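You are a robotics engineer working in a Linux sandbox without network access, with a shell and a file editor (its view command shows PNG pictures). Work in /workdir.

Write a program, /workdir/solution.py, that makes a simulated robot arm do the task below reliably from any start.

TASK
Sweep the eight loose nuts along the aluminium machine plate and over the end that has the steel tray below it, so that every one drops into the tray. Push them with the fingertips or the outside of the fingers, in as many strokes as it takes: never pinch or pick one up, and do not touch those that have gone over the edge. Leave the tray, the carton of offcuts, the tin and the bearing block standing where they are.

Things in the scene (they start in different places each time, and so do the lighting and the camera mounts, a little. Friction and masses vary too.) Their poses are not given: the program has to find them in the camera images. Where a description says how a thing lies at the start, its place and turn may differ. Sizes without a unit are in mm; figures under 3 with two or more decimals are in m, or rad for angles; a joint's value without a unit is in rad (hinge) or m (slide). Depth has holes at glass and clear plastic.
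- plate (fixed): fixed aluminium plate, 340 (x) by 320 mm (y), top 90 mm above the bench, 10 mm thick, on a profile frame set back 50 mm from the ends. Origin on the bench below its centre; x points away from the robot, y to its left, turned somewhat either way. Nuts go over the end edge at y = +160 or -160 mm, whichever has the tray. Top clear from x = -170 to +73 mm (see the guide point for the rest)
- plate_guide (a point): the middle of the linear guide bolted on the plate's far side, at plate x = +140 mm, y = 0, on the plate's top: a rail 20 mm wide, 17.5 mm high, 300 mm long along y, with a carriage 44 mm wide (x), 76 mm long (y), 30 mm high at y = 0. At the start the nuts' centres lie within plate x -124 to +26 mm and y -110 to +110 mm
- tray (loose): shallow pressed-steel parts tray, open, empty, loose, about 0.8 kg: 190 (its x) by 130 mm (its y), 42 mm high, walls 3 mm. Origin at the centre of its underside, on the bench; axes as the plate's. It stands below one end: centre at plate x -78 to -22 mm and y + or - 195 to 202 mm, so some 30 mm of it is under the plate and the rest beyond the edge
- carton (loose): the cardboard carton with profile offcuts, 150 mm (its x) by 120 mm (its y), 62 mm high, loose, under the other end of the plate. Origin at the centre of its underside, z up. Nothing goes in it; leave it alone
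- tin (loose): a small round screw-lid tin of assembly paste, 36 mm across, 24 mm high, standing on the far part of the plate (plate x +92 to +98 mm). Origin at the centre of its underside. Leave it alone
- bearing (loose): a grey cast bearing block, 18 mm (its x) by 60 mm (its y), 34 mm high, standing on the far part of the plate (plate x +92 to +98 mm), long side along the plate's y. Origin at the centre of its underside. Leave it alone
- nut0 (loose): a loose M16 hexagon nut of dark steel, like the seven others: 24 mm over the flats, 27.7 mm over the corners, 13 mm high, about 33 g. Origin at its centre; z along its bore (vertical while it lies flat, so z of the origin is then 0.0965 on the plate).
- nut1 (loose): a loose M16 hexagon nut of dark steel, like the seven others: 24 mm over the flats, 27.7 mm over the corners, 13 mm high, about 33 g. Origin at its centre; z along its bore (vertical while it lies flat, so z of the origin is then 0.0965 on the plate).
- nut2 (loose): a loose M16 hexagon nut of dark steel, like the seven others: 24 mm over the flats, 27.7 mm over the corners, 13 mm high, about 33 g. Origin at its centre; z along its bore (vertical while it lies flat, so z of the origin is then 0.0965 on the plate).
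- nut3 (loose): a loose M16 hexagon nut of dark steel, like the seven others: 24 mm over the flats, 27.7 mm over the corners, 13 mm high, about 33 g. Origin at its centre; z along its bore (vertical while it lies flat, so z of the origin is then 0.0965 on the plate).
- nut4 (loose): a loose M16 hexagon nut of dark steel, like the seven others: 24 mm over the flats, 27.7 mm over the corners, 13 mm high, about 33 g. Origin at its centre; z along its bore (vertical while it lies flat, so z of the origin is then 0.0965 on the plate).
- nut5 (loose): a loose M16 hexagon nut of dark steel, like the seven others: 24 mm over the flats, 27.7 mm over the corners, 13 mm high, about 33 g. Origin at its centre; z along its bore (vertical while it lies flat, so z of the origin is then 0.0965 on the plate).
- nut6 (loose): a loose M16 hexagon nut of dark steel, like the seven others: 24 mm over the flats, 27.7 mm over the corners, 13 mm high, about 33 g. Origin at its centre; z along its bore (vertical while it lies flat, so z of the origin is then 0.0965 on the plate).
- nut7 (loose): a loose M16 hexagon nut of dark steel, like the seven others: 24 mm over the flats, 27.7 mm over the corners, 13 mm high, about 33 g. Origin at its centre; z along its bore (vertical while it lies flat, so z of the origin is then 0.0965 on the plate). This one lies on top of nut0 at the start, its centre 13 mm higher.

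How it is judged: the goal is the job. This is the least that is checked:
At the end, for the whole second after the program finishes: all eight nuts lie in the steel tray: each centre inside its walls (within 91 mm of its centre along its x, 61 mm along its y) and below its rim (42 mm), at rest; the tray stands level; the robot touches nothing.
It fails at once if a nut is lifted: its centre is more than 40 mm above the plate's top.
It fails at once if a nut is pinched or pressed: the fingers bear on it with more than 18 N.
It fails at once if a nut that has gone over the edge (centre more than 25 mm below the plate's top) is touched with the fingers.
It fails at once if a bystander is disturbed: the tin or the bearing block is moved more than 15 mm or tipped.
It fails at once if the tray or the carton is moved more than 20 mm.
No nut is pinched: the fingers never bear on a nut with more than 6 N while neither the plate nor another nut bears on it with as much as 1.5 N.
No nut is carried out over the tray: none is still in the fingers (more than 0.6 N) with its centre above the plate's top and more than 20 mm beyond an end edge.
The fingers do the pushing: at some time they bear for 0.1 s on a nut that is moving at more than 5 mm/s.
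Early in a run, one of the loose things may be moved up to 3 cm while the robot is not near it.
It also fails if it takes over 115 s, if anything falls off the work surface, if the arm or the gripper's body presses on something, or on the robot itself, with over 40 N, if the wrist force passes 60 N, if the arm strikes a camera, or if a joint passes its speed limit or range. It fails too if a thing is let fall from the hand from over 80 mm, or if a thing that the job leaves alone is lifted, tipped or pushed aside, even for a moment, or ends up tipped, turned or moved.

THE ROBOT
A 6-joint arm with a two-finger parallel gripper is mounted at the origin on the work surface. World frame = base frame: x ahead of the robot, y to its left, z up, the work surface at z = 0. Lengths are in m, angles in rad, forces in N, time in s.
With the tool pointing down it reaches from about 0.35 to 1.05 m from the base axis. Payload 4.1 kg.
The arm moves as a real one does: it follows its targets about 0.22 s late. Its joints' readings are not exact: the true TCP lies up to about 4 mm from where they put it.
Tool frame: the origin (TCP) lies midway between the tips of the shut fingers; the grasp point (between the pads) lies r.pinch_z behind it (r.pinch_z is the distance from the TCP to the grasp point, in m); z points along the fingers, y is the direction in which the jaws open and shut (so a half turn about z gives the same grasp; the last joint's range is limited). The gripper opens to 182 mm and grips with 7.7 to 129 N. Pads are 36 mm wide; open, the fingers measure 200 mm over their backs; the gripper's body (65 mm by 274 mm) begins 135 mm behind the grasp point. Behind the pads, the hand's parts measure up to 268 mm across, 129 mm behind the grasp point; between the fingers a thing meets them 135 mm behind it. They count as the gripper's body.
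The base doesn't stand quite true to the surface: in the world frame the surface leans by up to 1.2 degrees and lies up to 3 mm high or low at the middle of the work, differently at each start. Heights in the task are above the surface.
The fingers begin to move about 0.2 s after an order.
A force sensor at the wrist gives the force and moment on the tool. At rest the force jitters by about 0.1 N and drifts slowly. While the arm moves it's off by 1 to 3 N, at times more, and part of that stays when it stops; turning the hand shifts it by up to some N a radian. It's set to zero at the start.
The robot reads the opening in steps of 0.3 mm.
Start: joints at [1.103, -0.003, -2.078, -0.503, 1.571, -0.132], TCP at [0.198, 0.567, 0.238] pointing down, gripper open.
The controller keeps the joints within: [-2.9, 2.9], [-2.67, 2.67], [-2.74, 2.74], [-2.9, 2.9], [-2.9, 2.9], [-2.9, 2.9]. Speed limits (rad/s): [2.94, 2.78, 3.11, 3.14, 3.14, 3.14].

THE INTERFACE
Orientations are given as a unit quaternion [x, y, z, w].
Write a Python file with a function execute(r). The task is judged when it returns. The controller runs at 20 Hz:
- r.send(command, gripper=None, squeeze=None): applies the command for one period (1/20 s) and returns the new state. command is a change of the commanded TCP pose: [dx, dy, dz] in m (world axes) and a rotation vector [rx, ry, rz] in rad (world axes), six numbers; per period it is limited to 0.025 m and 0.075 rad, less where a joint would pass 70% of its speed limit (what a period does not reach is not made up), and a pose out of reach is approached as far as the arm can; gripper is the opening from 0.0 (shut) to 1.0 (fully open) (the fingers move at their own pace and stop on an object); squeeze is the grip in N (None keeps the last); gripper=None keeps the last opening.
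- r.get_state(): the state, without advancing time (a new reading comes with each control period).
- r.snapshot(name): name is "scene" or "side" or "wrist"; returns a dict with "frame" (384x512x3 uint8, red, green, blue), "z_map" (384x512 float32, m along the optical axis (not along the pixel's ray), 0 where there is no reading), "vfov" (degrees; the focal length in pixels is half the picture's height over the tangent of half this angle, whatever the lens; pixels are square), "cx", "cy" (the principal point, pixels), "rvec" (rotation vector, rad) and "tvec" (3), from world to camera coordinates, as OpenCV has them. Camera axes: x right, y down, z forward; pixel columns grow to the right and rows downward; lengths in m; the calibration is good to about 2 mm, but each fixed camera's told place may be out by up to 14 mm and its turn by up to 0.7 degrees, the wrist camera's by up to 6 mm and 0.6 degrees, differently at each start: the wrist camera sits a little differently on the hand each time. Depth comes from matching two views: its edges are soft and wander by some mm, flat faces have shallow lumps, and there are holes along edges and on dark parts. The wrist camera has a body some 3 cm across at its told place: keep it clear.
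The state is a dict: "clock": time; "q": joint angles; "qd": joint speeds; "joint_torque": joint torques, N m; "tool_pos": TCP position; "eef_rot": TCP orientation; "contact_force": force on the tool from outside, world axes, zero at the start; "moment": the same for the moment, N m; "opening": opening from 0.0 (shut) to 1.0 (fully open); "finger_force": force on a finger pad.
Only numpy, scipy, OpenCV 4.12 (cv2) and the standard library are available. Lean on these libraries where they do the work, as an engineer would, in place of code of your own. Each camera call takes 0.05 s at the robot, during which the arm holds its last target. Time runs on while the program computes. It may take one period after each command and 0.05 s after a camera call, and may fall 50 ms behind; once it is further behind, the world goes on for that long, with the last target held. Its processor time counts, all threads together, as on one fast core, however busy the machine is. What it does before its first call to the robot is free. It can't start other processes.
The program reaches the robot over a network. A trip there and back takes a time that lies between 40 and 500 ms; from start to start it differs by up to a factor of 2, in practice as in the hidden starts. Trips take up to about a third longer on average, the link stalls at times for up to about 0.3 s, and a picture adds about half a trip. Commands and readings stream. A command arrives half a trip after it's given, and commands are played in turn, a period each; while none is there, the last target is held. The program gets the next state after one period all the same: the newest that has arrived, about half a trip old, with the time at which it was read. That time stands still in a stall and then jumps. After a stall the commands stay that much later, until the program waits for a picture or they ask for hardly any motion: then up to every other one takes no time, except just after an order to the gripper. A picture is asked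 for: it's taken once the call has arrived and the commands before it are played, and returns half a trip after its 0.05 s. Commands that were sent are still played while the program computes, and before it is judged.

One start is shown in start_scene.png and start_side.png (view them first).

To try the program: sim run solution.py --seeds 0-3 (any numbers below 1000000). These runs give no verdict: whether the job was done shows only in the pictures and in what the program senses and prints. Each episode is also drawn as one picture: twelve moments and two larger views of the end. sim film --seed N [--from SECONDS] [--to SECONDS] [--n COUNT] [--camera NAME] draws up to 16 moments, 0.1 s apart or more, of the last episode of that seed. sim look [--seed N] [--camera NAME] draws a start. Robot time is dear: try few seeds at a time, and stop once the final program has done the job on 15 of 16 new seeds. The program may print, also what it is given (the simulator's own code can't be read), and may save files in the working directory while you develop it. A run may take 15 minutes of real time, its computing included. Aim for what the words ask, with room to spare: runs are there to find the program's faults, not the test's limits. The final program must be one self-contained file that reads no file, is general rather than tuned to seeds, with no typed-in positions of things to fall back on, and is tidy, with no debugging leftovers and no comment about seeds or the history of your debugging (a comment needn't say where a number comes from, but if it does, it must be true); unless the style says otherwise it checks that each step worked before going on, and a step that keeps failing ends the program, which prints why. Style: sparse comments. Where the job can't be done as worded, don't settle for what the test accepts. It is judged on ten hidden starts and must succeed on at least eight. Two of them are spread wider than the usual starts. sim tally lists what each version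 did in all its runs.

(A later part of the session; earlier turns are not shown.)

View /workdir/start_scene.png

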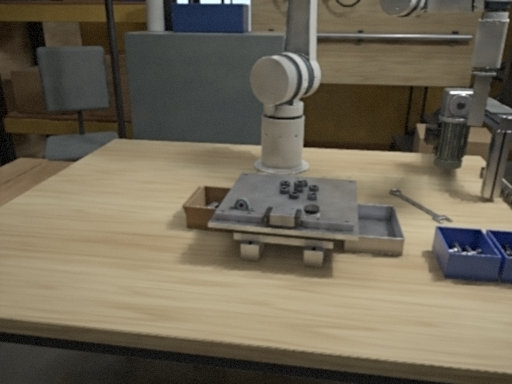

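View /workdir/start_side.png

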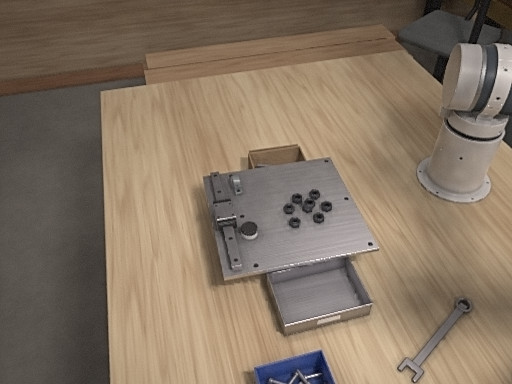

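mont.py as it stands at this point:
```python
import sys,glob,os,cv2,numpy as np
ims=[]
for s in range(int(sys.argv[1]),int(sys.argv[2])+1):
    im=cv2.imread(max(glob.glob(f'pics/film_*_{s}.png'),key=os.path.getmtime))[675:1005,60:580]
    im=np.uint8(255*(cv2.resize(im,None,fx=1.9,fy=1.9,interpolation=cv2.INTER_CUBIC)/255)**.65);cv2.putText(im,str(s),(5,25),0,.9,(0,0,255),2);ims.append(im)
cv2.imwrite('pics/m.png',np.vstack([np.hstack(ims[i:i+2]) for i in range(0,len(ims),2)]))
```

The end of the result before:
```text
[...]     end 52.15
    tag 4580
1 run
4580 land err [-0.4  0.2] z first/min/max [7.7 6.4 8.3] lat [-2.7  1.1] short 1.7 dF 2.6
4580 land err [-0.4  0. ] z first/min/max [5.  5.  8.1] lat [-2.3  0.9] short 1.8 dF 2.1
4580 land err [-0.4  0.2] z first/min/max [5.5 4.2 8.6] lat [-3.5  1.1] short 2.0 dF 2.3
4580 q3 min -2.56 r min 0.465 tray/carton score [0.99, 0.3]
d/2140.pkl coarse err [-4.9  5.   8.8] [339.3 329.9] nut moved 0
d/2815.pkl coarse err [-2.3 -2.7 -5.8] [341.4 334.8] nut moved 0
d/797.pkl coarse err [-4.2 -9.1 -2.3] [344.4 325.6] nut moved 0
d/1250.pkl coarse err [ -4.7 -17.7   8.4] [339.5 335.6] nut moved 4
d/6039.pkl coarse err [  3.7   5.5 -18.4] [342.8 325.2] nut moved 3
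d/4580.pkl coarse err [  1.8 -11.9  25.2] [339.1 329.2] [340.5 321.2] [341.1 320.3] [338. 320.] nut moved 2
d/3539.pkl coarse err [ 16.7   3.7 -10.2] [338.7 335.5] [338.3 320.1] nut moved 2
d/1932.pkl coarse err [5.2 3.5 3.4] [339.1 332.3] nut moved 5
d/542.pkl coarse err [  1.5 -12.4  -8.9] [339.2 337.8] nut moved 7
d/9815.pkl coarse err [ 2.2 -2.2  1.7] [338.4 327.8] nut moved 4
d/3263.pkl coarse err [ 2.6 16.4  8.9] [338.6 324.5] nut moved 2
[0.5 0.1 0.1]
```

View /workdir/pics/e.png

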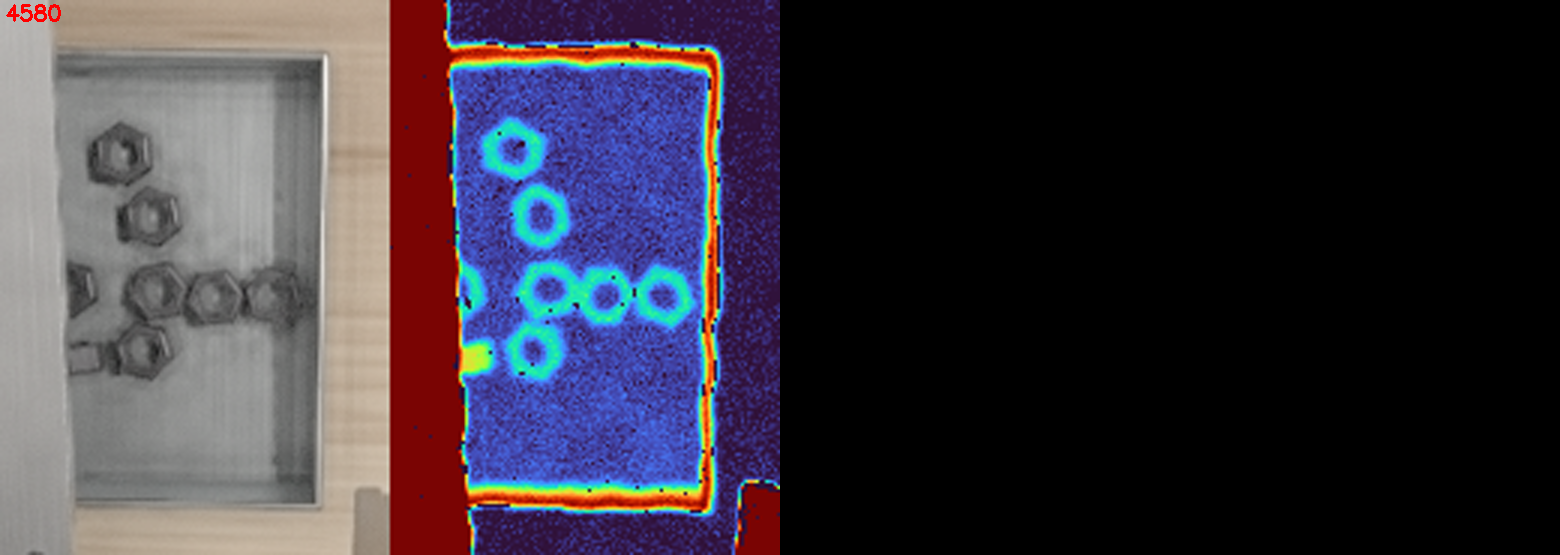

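```bash
cd /workdir; sim run solution.py --seeds 200-205 | grep -v -e drawn -e printed; python3 mont.py 200 205
```

View /workdir/pics/m.png

```text
seed 200: ran (73.84 s, 1.31 s of it while the program computed)
  peaks (forces smoothed over 0.04 s; joint_speed as a share of its limit): {'wrist_N': 2.77, 'joint_speed': 0.34}
    Done: the plate is clear and no nut is seen beside the tray.
seed 201: ran (71.27 s, 1.38 s of it while the program computed)
  peaks (forces smoothed over 0.04 s; joint_speed as a share of its limit): {'wrist_N': 2.84, 'joint_speed': 0.35}
    Done: the plate is clear and no nut is seen beside the tray.
seed 202: ran (70.04 s, 1.26 s of it while the program computed)
  peaks (forces smoothed over 0.04 s; joint_speed as a share of its limit): {'wrist_N': 2.79, 'joint_speed': 0.32}
    Done: the plate is clear and no nut is seen beside the tray.
seed 203: ran (63.98 s, 1.11 s of it while the program computed)
  peaks (forces smoothed over 0.04 s; joint_speed as a share of its limit): {'wrist_N': 2.84, 'joint_speed': 0.41}
    Done: the plate is clear and no nut is seen beside the tray.
seed 204: ran (59.53 s, 1.07 s of it while the program computed)
  peaks (forces smoothed over 0.04 s; joint_speed as a share of its limit): {'wrist_N': 2.76, 'joint_speed': 0.32}
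    Done: the plate is clear and no nut is seen beside the tray.
seed 205: ran (69.95 s, 1.36 s of it while the program computed)
  peaks (forces smoothed over 0.04 s; joint_speed as a share of its limit): {'wrist_N': 2.79, 'joint_speed': 0.38}
    Done: the plate is clear and no nut is seen beside the tray.
6 run
```

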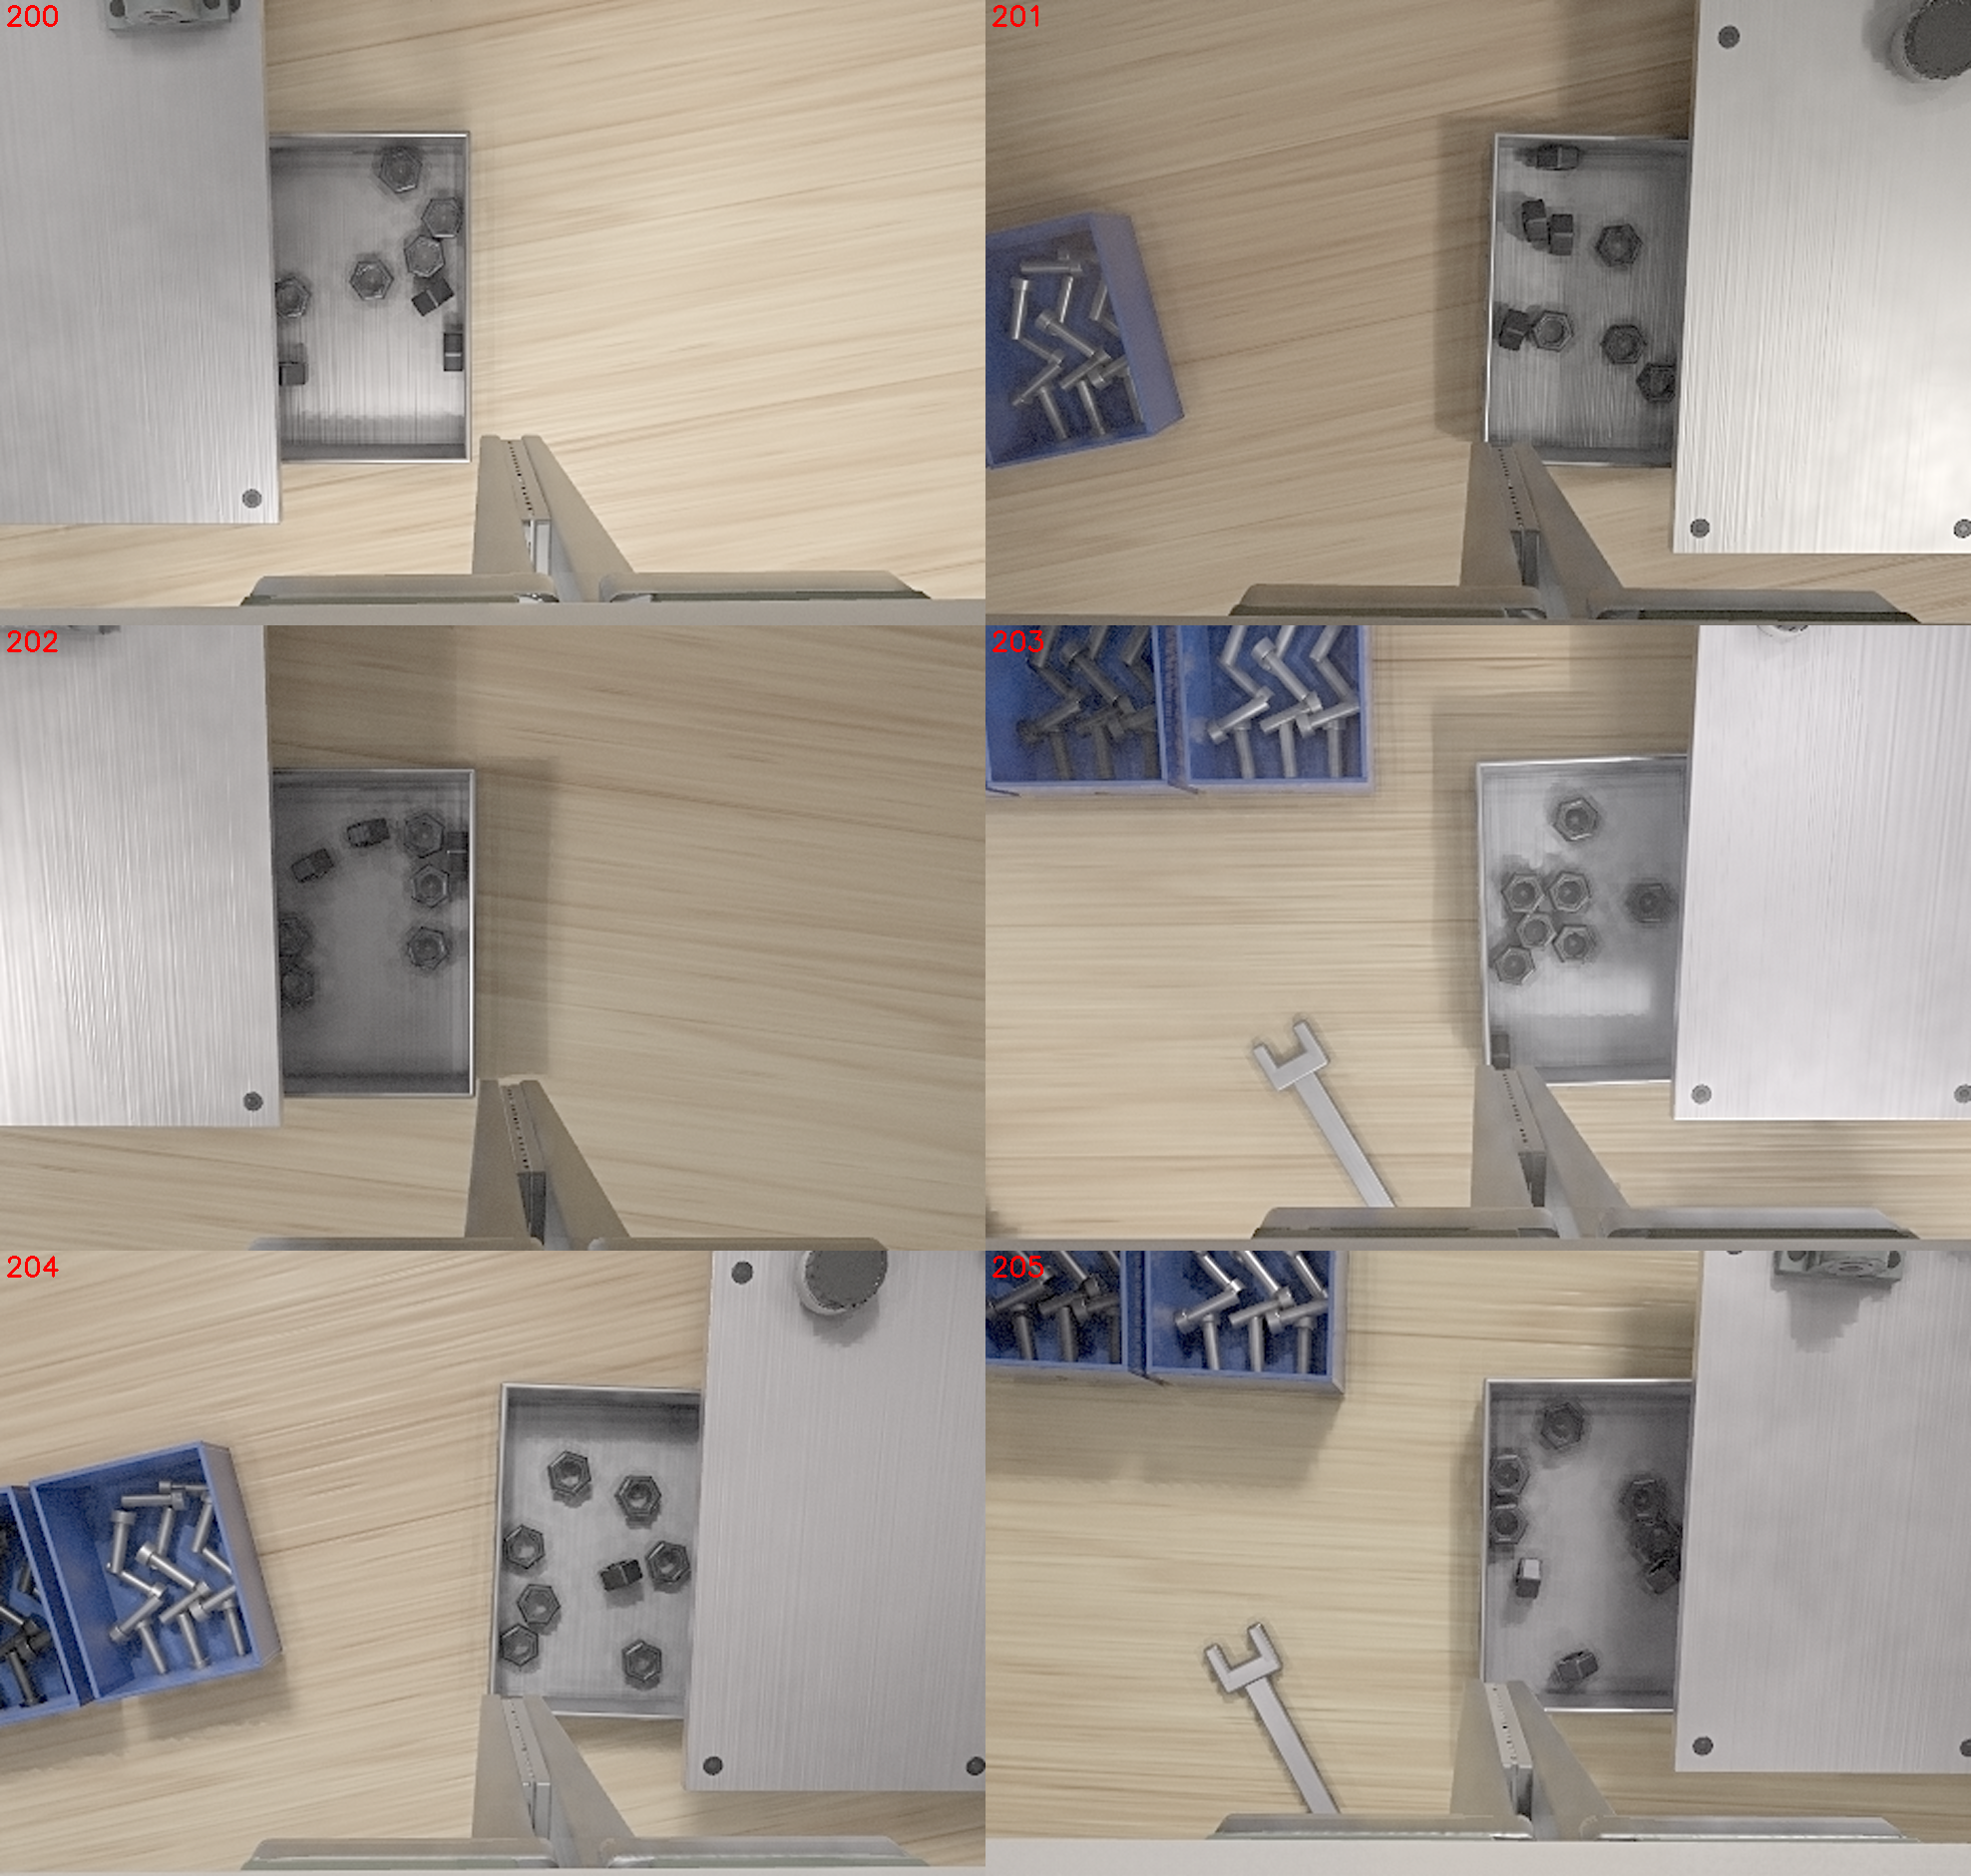

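```bash
cd /workdir; cp pics/film_*_203.png /tmp/end203.png; sim look --seed 203 --camera side; python3 -c "
import cv2,numpy as np
a=cv2.resize(cv2.imread('pics/look_203.png'),(600,450),interpolation=cv2.INTER_CUBIC);b=cv2.imread('/tmp/end203.png')[675:,600:]
s=np.s_[150:450,200:520];g=lambda x:cv2.cvtColor(x,6)
cv2.imwrite('pics/a.png',cv2.resize(np.hstack([a[s],b[s],np.dstack([g(a),g(a),g(b)])[s]]),None,fx=2,fy=2,interpolation=cv2.INTER_CUBIC))"; sim run solution.py --seeds 206-211 | grep -v -e drawn -e printed; python3 mont.py 206 211
```

View /workdir/pics/a.png

View /workdir/pics/m.png

```text
picture: /workdir/pics/look_3.png
seed 206: ran (68.51 s, 1.18 s of it while the program computed)
  peaks (forces smoothed over 0.04 s; joint_speed as a share of its limit): {'wrist_N': 2.75, 'joint_speed': 0.37}
    Done: the plate is clear and no nut is seen beside the tray.
seed 207: ran (62.68 s, 1.12 s of it while the program computed)
  peaks (forces smoothed over 0.04 s; joint_speed as a share of its limit): {'wrist_N': 2.79, 'joint_speed': 0.32}
    Done: the plate is clear and no nut is seen beside the tray.
seed 208: ran (52.96 s, 0.92 s of it while the program computed)
  peaks (forces smoothed over 0.04 s; joint_speed as a share of its limit): {'wrist_N': 2.74, 'joint_speed': 0.35}
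    Done: the plate is clear and no nut is seen beside the tray.
seed 209: ran (67.41 s, 1.24 s of it while the program computed)
  peaks (forces smoothed over 0.04 s; joint_speed as a share of its limit): {'wrist_N': 2.8, 'joint_speed': 0.37}
    Done: the plate is clear and no nut is seen beside the tray.
seed 210: ran (61.91 s, 1.06 s of it while the program computed)
  peaks (forces smoothed over 0.04 s; joint_speed as a share of its limit): {'wrist_N': 2.77, 'joint_speed': 0.34}
    Done: the plate is clear and no nut is seen beside the tray.
seed 211: ran (68.31 s, 1.19 s of it while the program computed)
  peaks (forces smoothed over 0.04 s; joint_speed as a share of its limit): {'wrist_N': 2.82, 'joint_speed': 0.33}
    Done: the plate is clear and no nut is seen beside the tray.
6 run
[ WARN:0@0.013] global loadsave.cpp:275 findDecoder imread_('pics/look_203.png'): can't open/read file: check file path/integrity
Traceback (most recent call last):
  File "<string>", line 3, in <module>
    a=cv2.resize(cv2.imread('pics/look_203.png'),(600,450),interpolation=cv2.INTER_CUBIC);b=cv2.imread('/tmp/end203.png')[675:,600:]
cv2.error: OpenCV(4.12.0) /io/opencv/modules/imgproc/src/resize.cpp:4208: error: (-215:Assertion failed) !ssize.empty() in function 'resize'
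```

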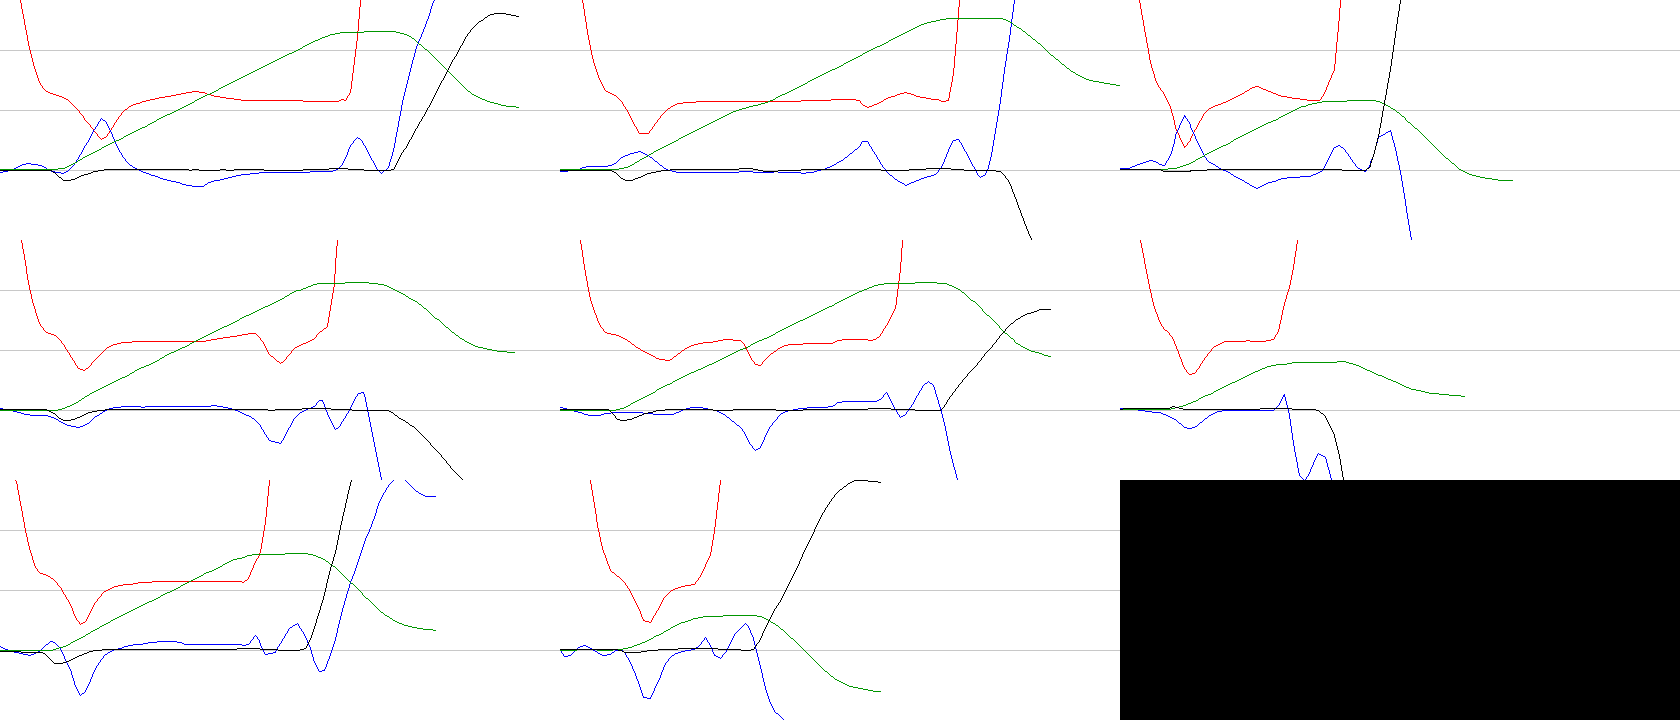

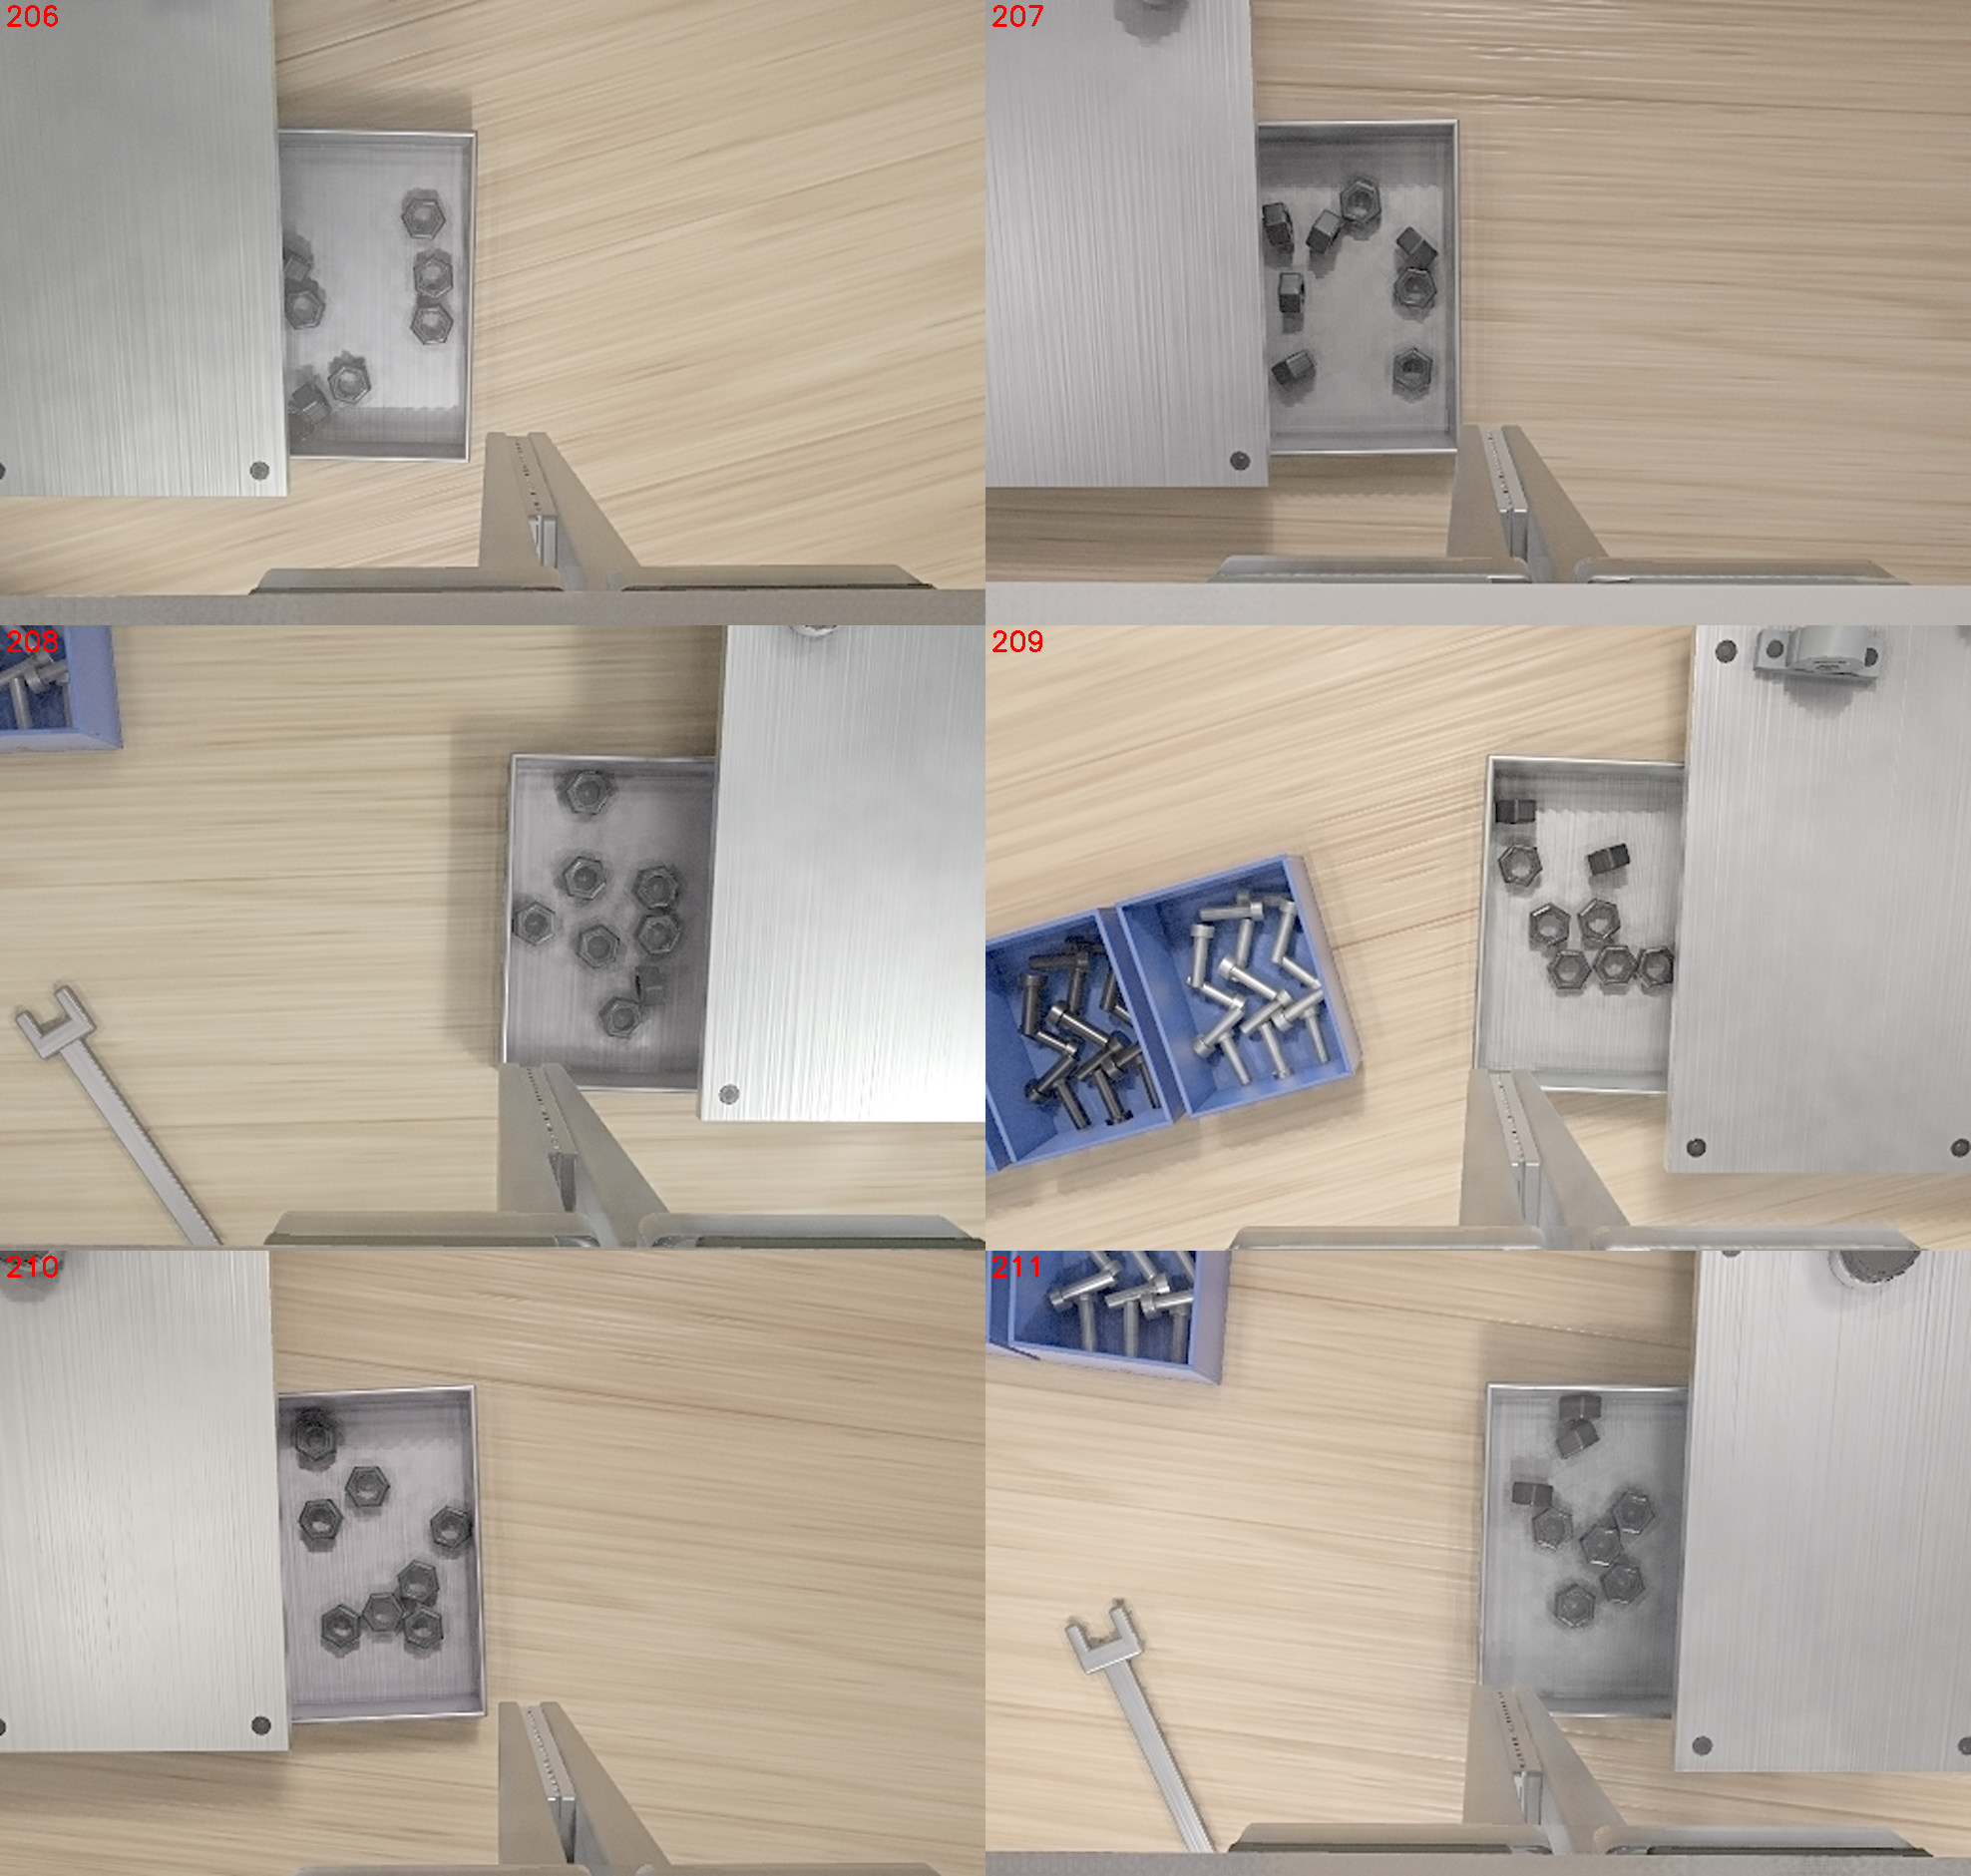

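```bash
cd /workdir; python3 -c "
import cv2,numpy as np,glob
a=cv2.resize(cv2.imread('pics/look_3.png'),(600,450),interpolation=cv2.INTER_CUBIC);b=cv2.imread('/tmp/end203.png')[675:,600:]
s=np.s_[150:450,200:520];g=lambda x:cv2.cvtColor(x,6)
z=cv2.imread(glob.glob('pics/film_*_206.png')[0])[675+165:675+255,195:285];z=cv2.resize(np.uint8(np.clip(z*2.4,0,255)),(600,600),interpolation=cv2.INTER_CUBIC)
cv2.imwrite('pics/a.png',np.hstack([cv2.resize(np.hstack([b[s],np.dstack([g(a),g(a),g(b)])[s]]),None,fx=2,fy=2,interpolation=cv2.INTER_CUBIC),z]))"; sim run solution.py --seeds 212-215 | grep -v -e drawn -e printed; python3 mont.py 212 215; sim tally
```

View /workdir/pics/a.png

View /workdir/pics/m.png

```text
seed 212: ran (56.38 s, 0.98 s of it while the program computed)
  peaks (forces smoothed over 0.04 s; joint_speed as a share of its limit): {'wrist_N': 2.79, 'joint_speed': 0.34}
    Done: the plate is clear and no nut is seen beside the tray.
seed 213: ran (57.47 s, 1.07 s of it while the program computed)
  peaks (forces smoothed over 0.04 s; joint_speed as a share of its limit): {'wrist_N': 2.87, 'joint_speed': 0.32}
    Done: the plate is clear and no nut is seen beside the tray.
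seed 214: ran (60.62 s, 1.08 s of it while the program computed)
  peaks (forces smoothed over 0.04 s; joint_speed as a share of its limit): {'wrist_N': 2.96, 'joint_speed': 0.33}
    Done: the plate is clear and no nut is seen beside the tray.
seed 215: ran (69.8 s, 1.2 s of it while the program computed)
  peaks (forces smoothed over 0.04 s; joint_speed as a share of its limit): {'wrist_N': 2.82, 'joint_speed': 0.32}
    Done: the plate is clear and no nut is seen beside the tray.
4 run
version 1, probe.py: 1 runs, on seeds 0; peak wrist force 0 N, highest fall 0 mm, largest shift of a thing to be left alone 0 mm
version 2, probe.py: 1 runs, on seeds 0; peak wrist force 2 N, highest fall 0 mm, largest shift of a thing to be left alone 0 mm
version 3, dev.py: 1 runs, on seeds 0; peak wrist force 62 N, highest fall 0 mm, largest shift of a thing to be left alone 0 mm
version 4, dev.py: 4 runs, on seeds 1-4; peak wrist force 7 N, highest fall 0 mm, largest shift of a thing to be left alone 0 mm
version 5, dev.py: 2 runs, on seeds 4-5; peak wrist force 3 N, highest fall 74 mm, largest shift of a thing to be left alone 0 mm
version 6, dev.py: 4 runs, on seeds 6-9; peak wrist force 3 N, highest fall 76 mm, largest shift of a thing to be left alone 0 mm
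version 7, dev.py: 1 runs, on seeds 2; peak wrist force 3 N, highest fall 69 mm, largest shift of a thing to be left alone 0 mm
version 8, solution.py: 6 runs, on seeds 100-105; peak wrist force 3 N, highest fall 76 mm, largest shift of a thing to be left alone 0 mm
version 9, solution.py: 6 runs, on seeds 106-111; peak wrist force 3 N, highest fall 70 mm, largest shift of a thing to be left alone 0 mm
version 10, dev.py: 1 runs, on seeds 110; peak wrist force 3 N, highest fall 66 mm, largest shift of a thing to be left alone 0 mm
version 11, solution.py as it stands: 16 runs, on seeds 200-215; peak wrist force 3 N, highest fall 71 mm, largest shift of a thing to be left alone 0 mm
```

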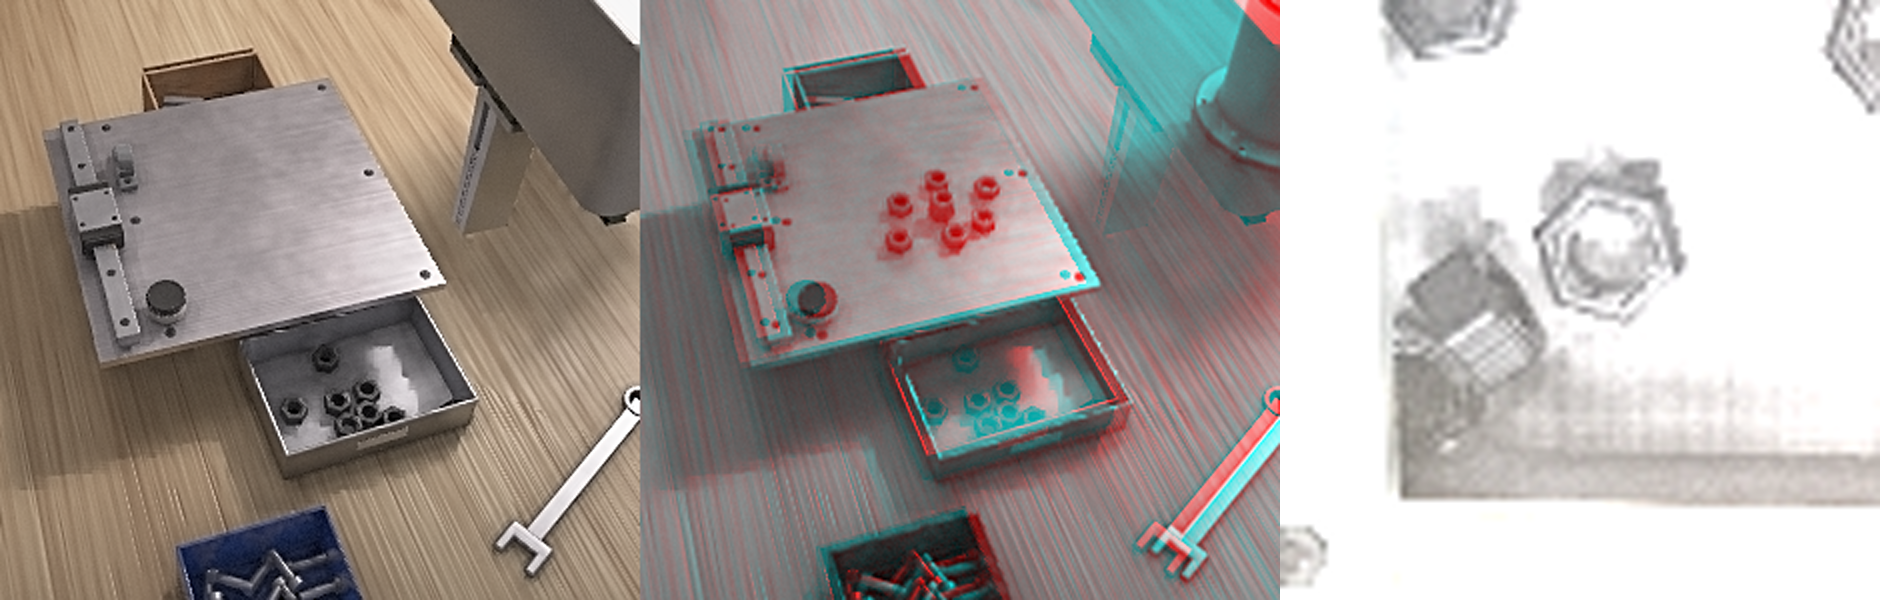

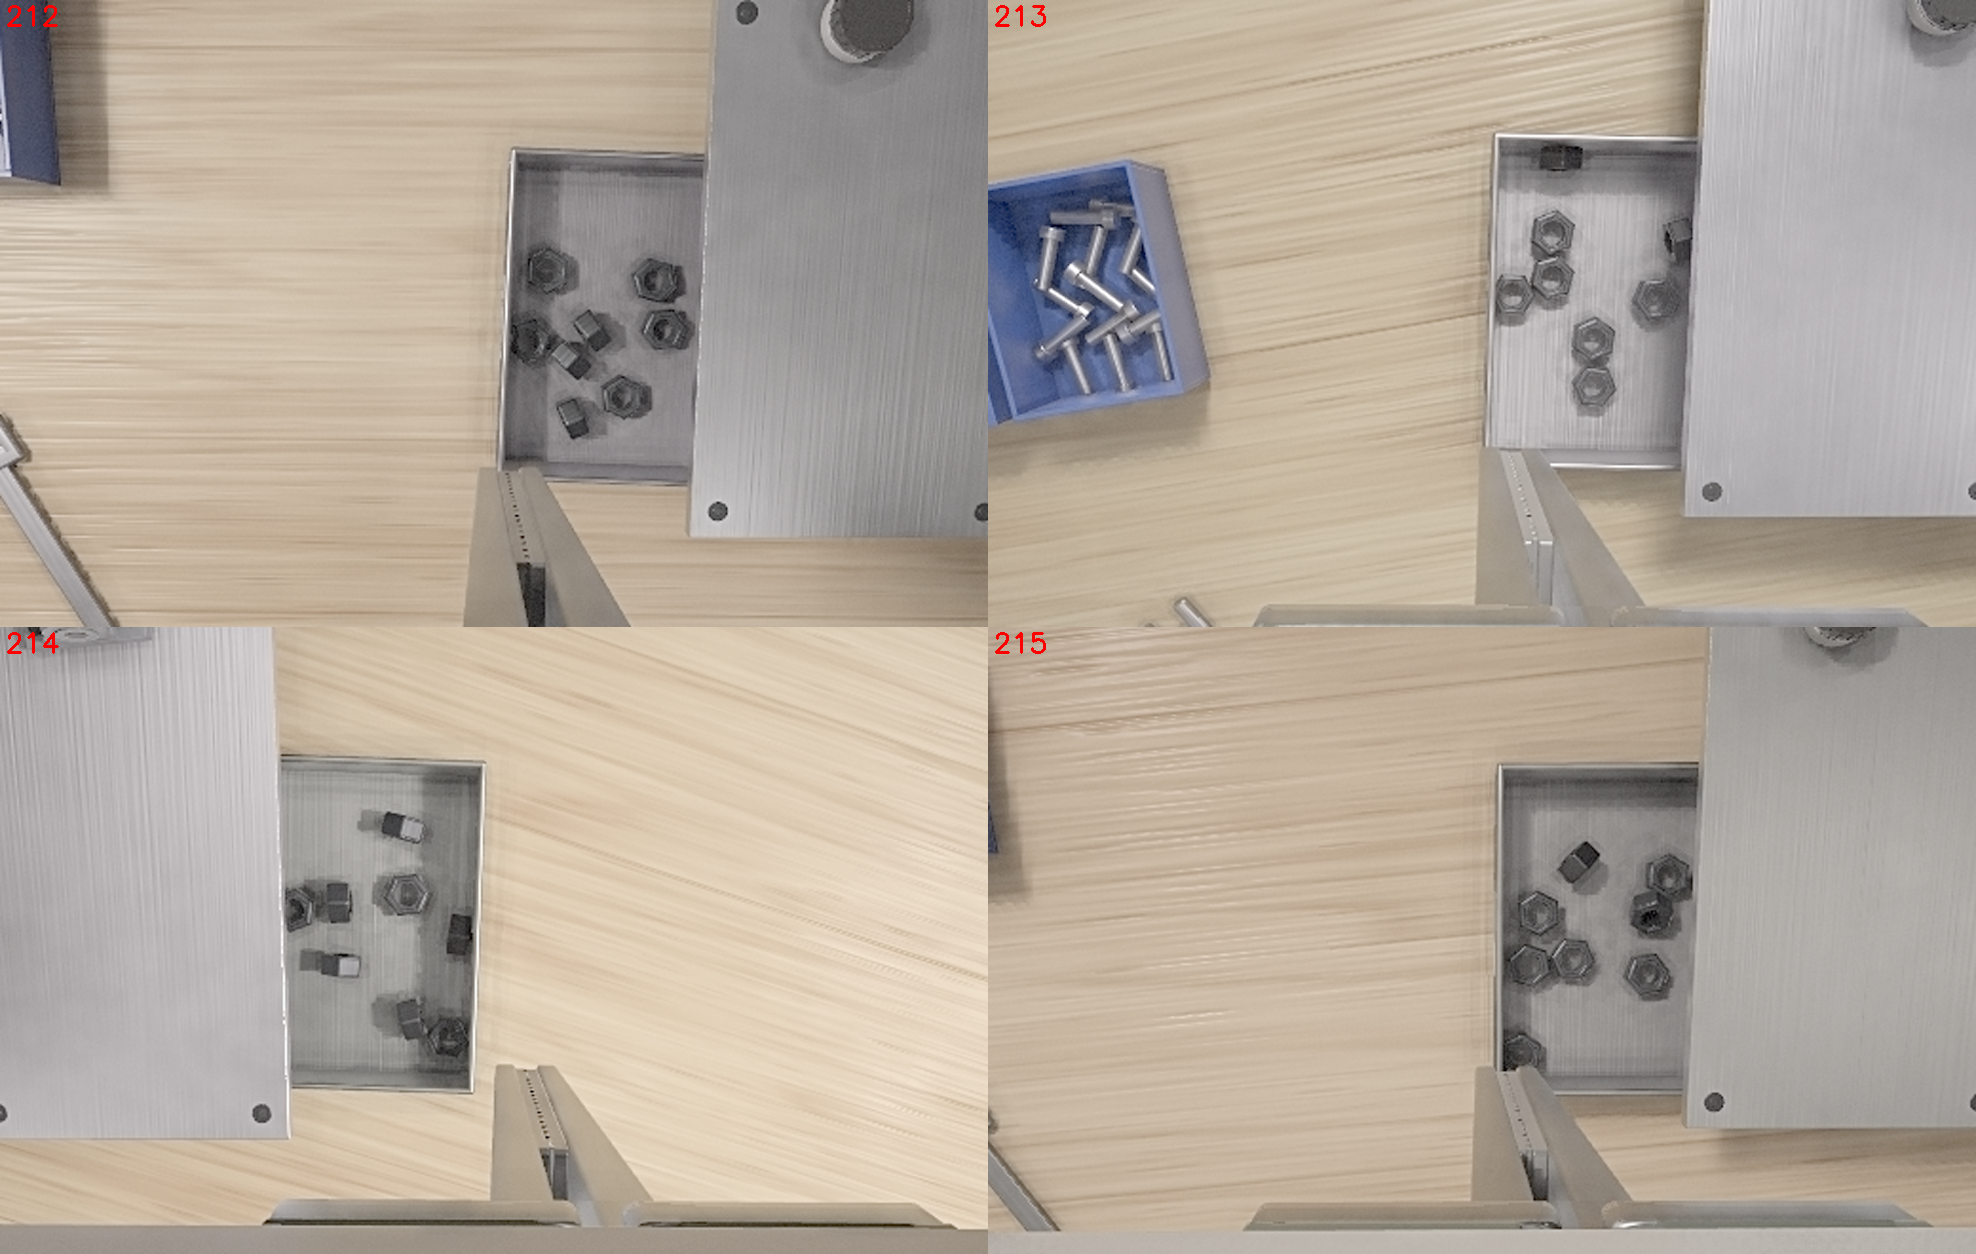

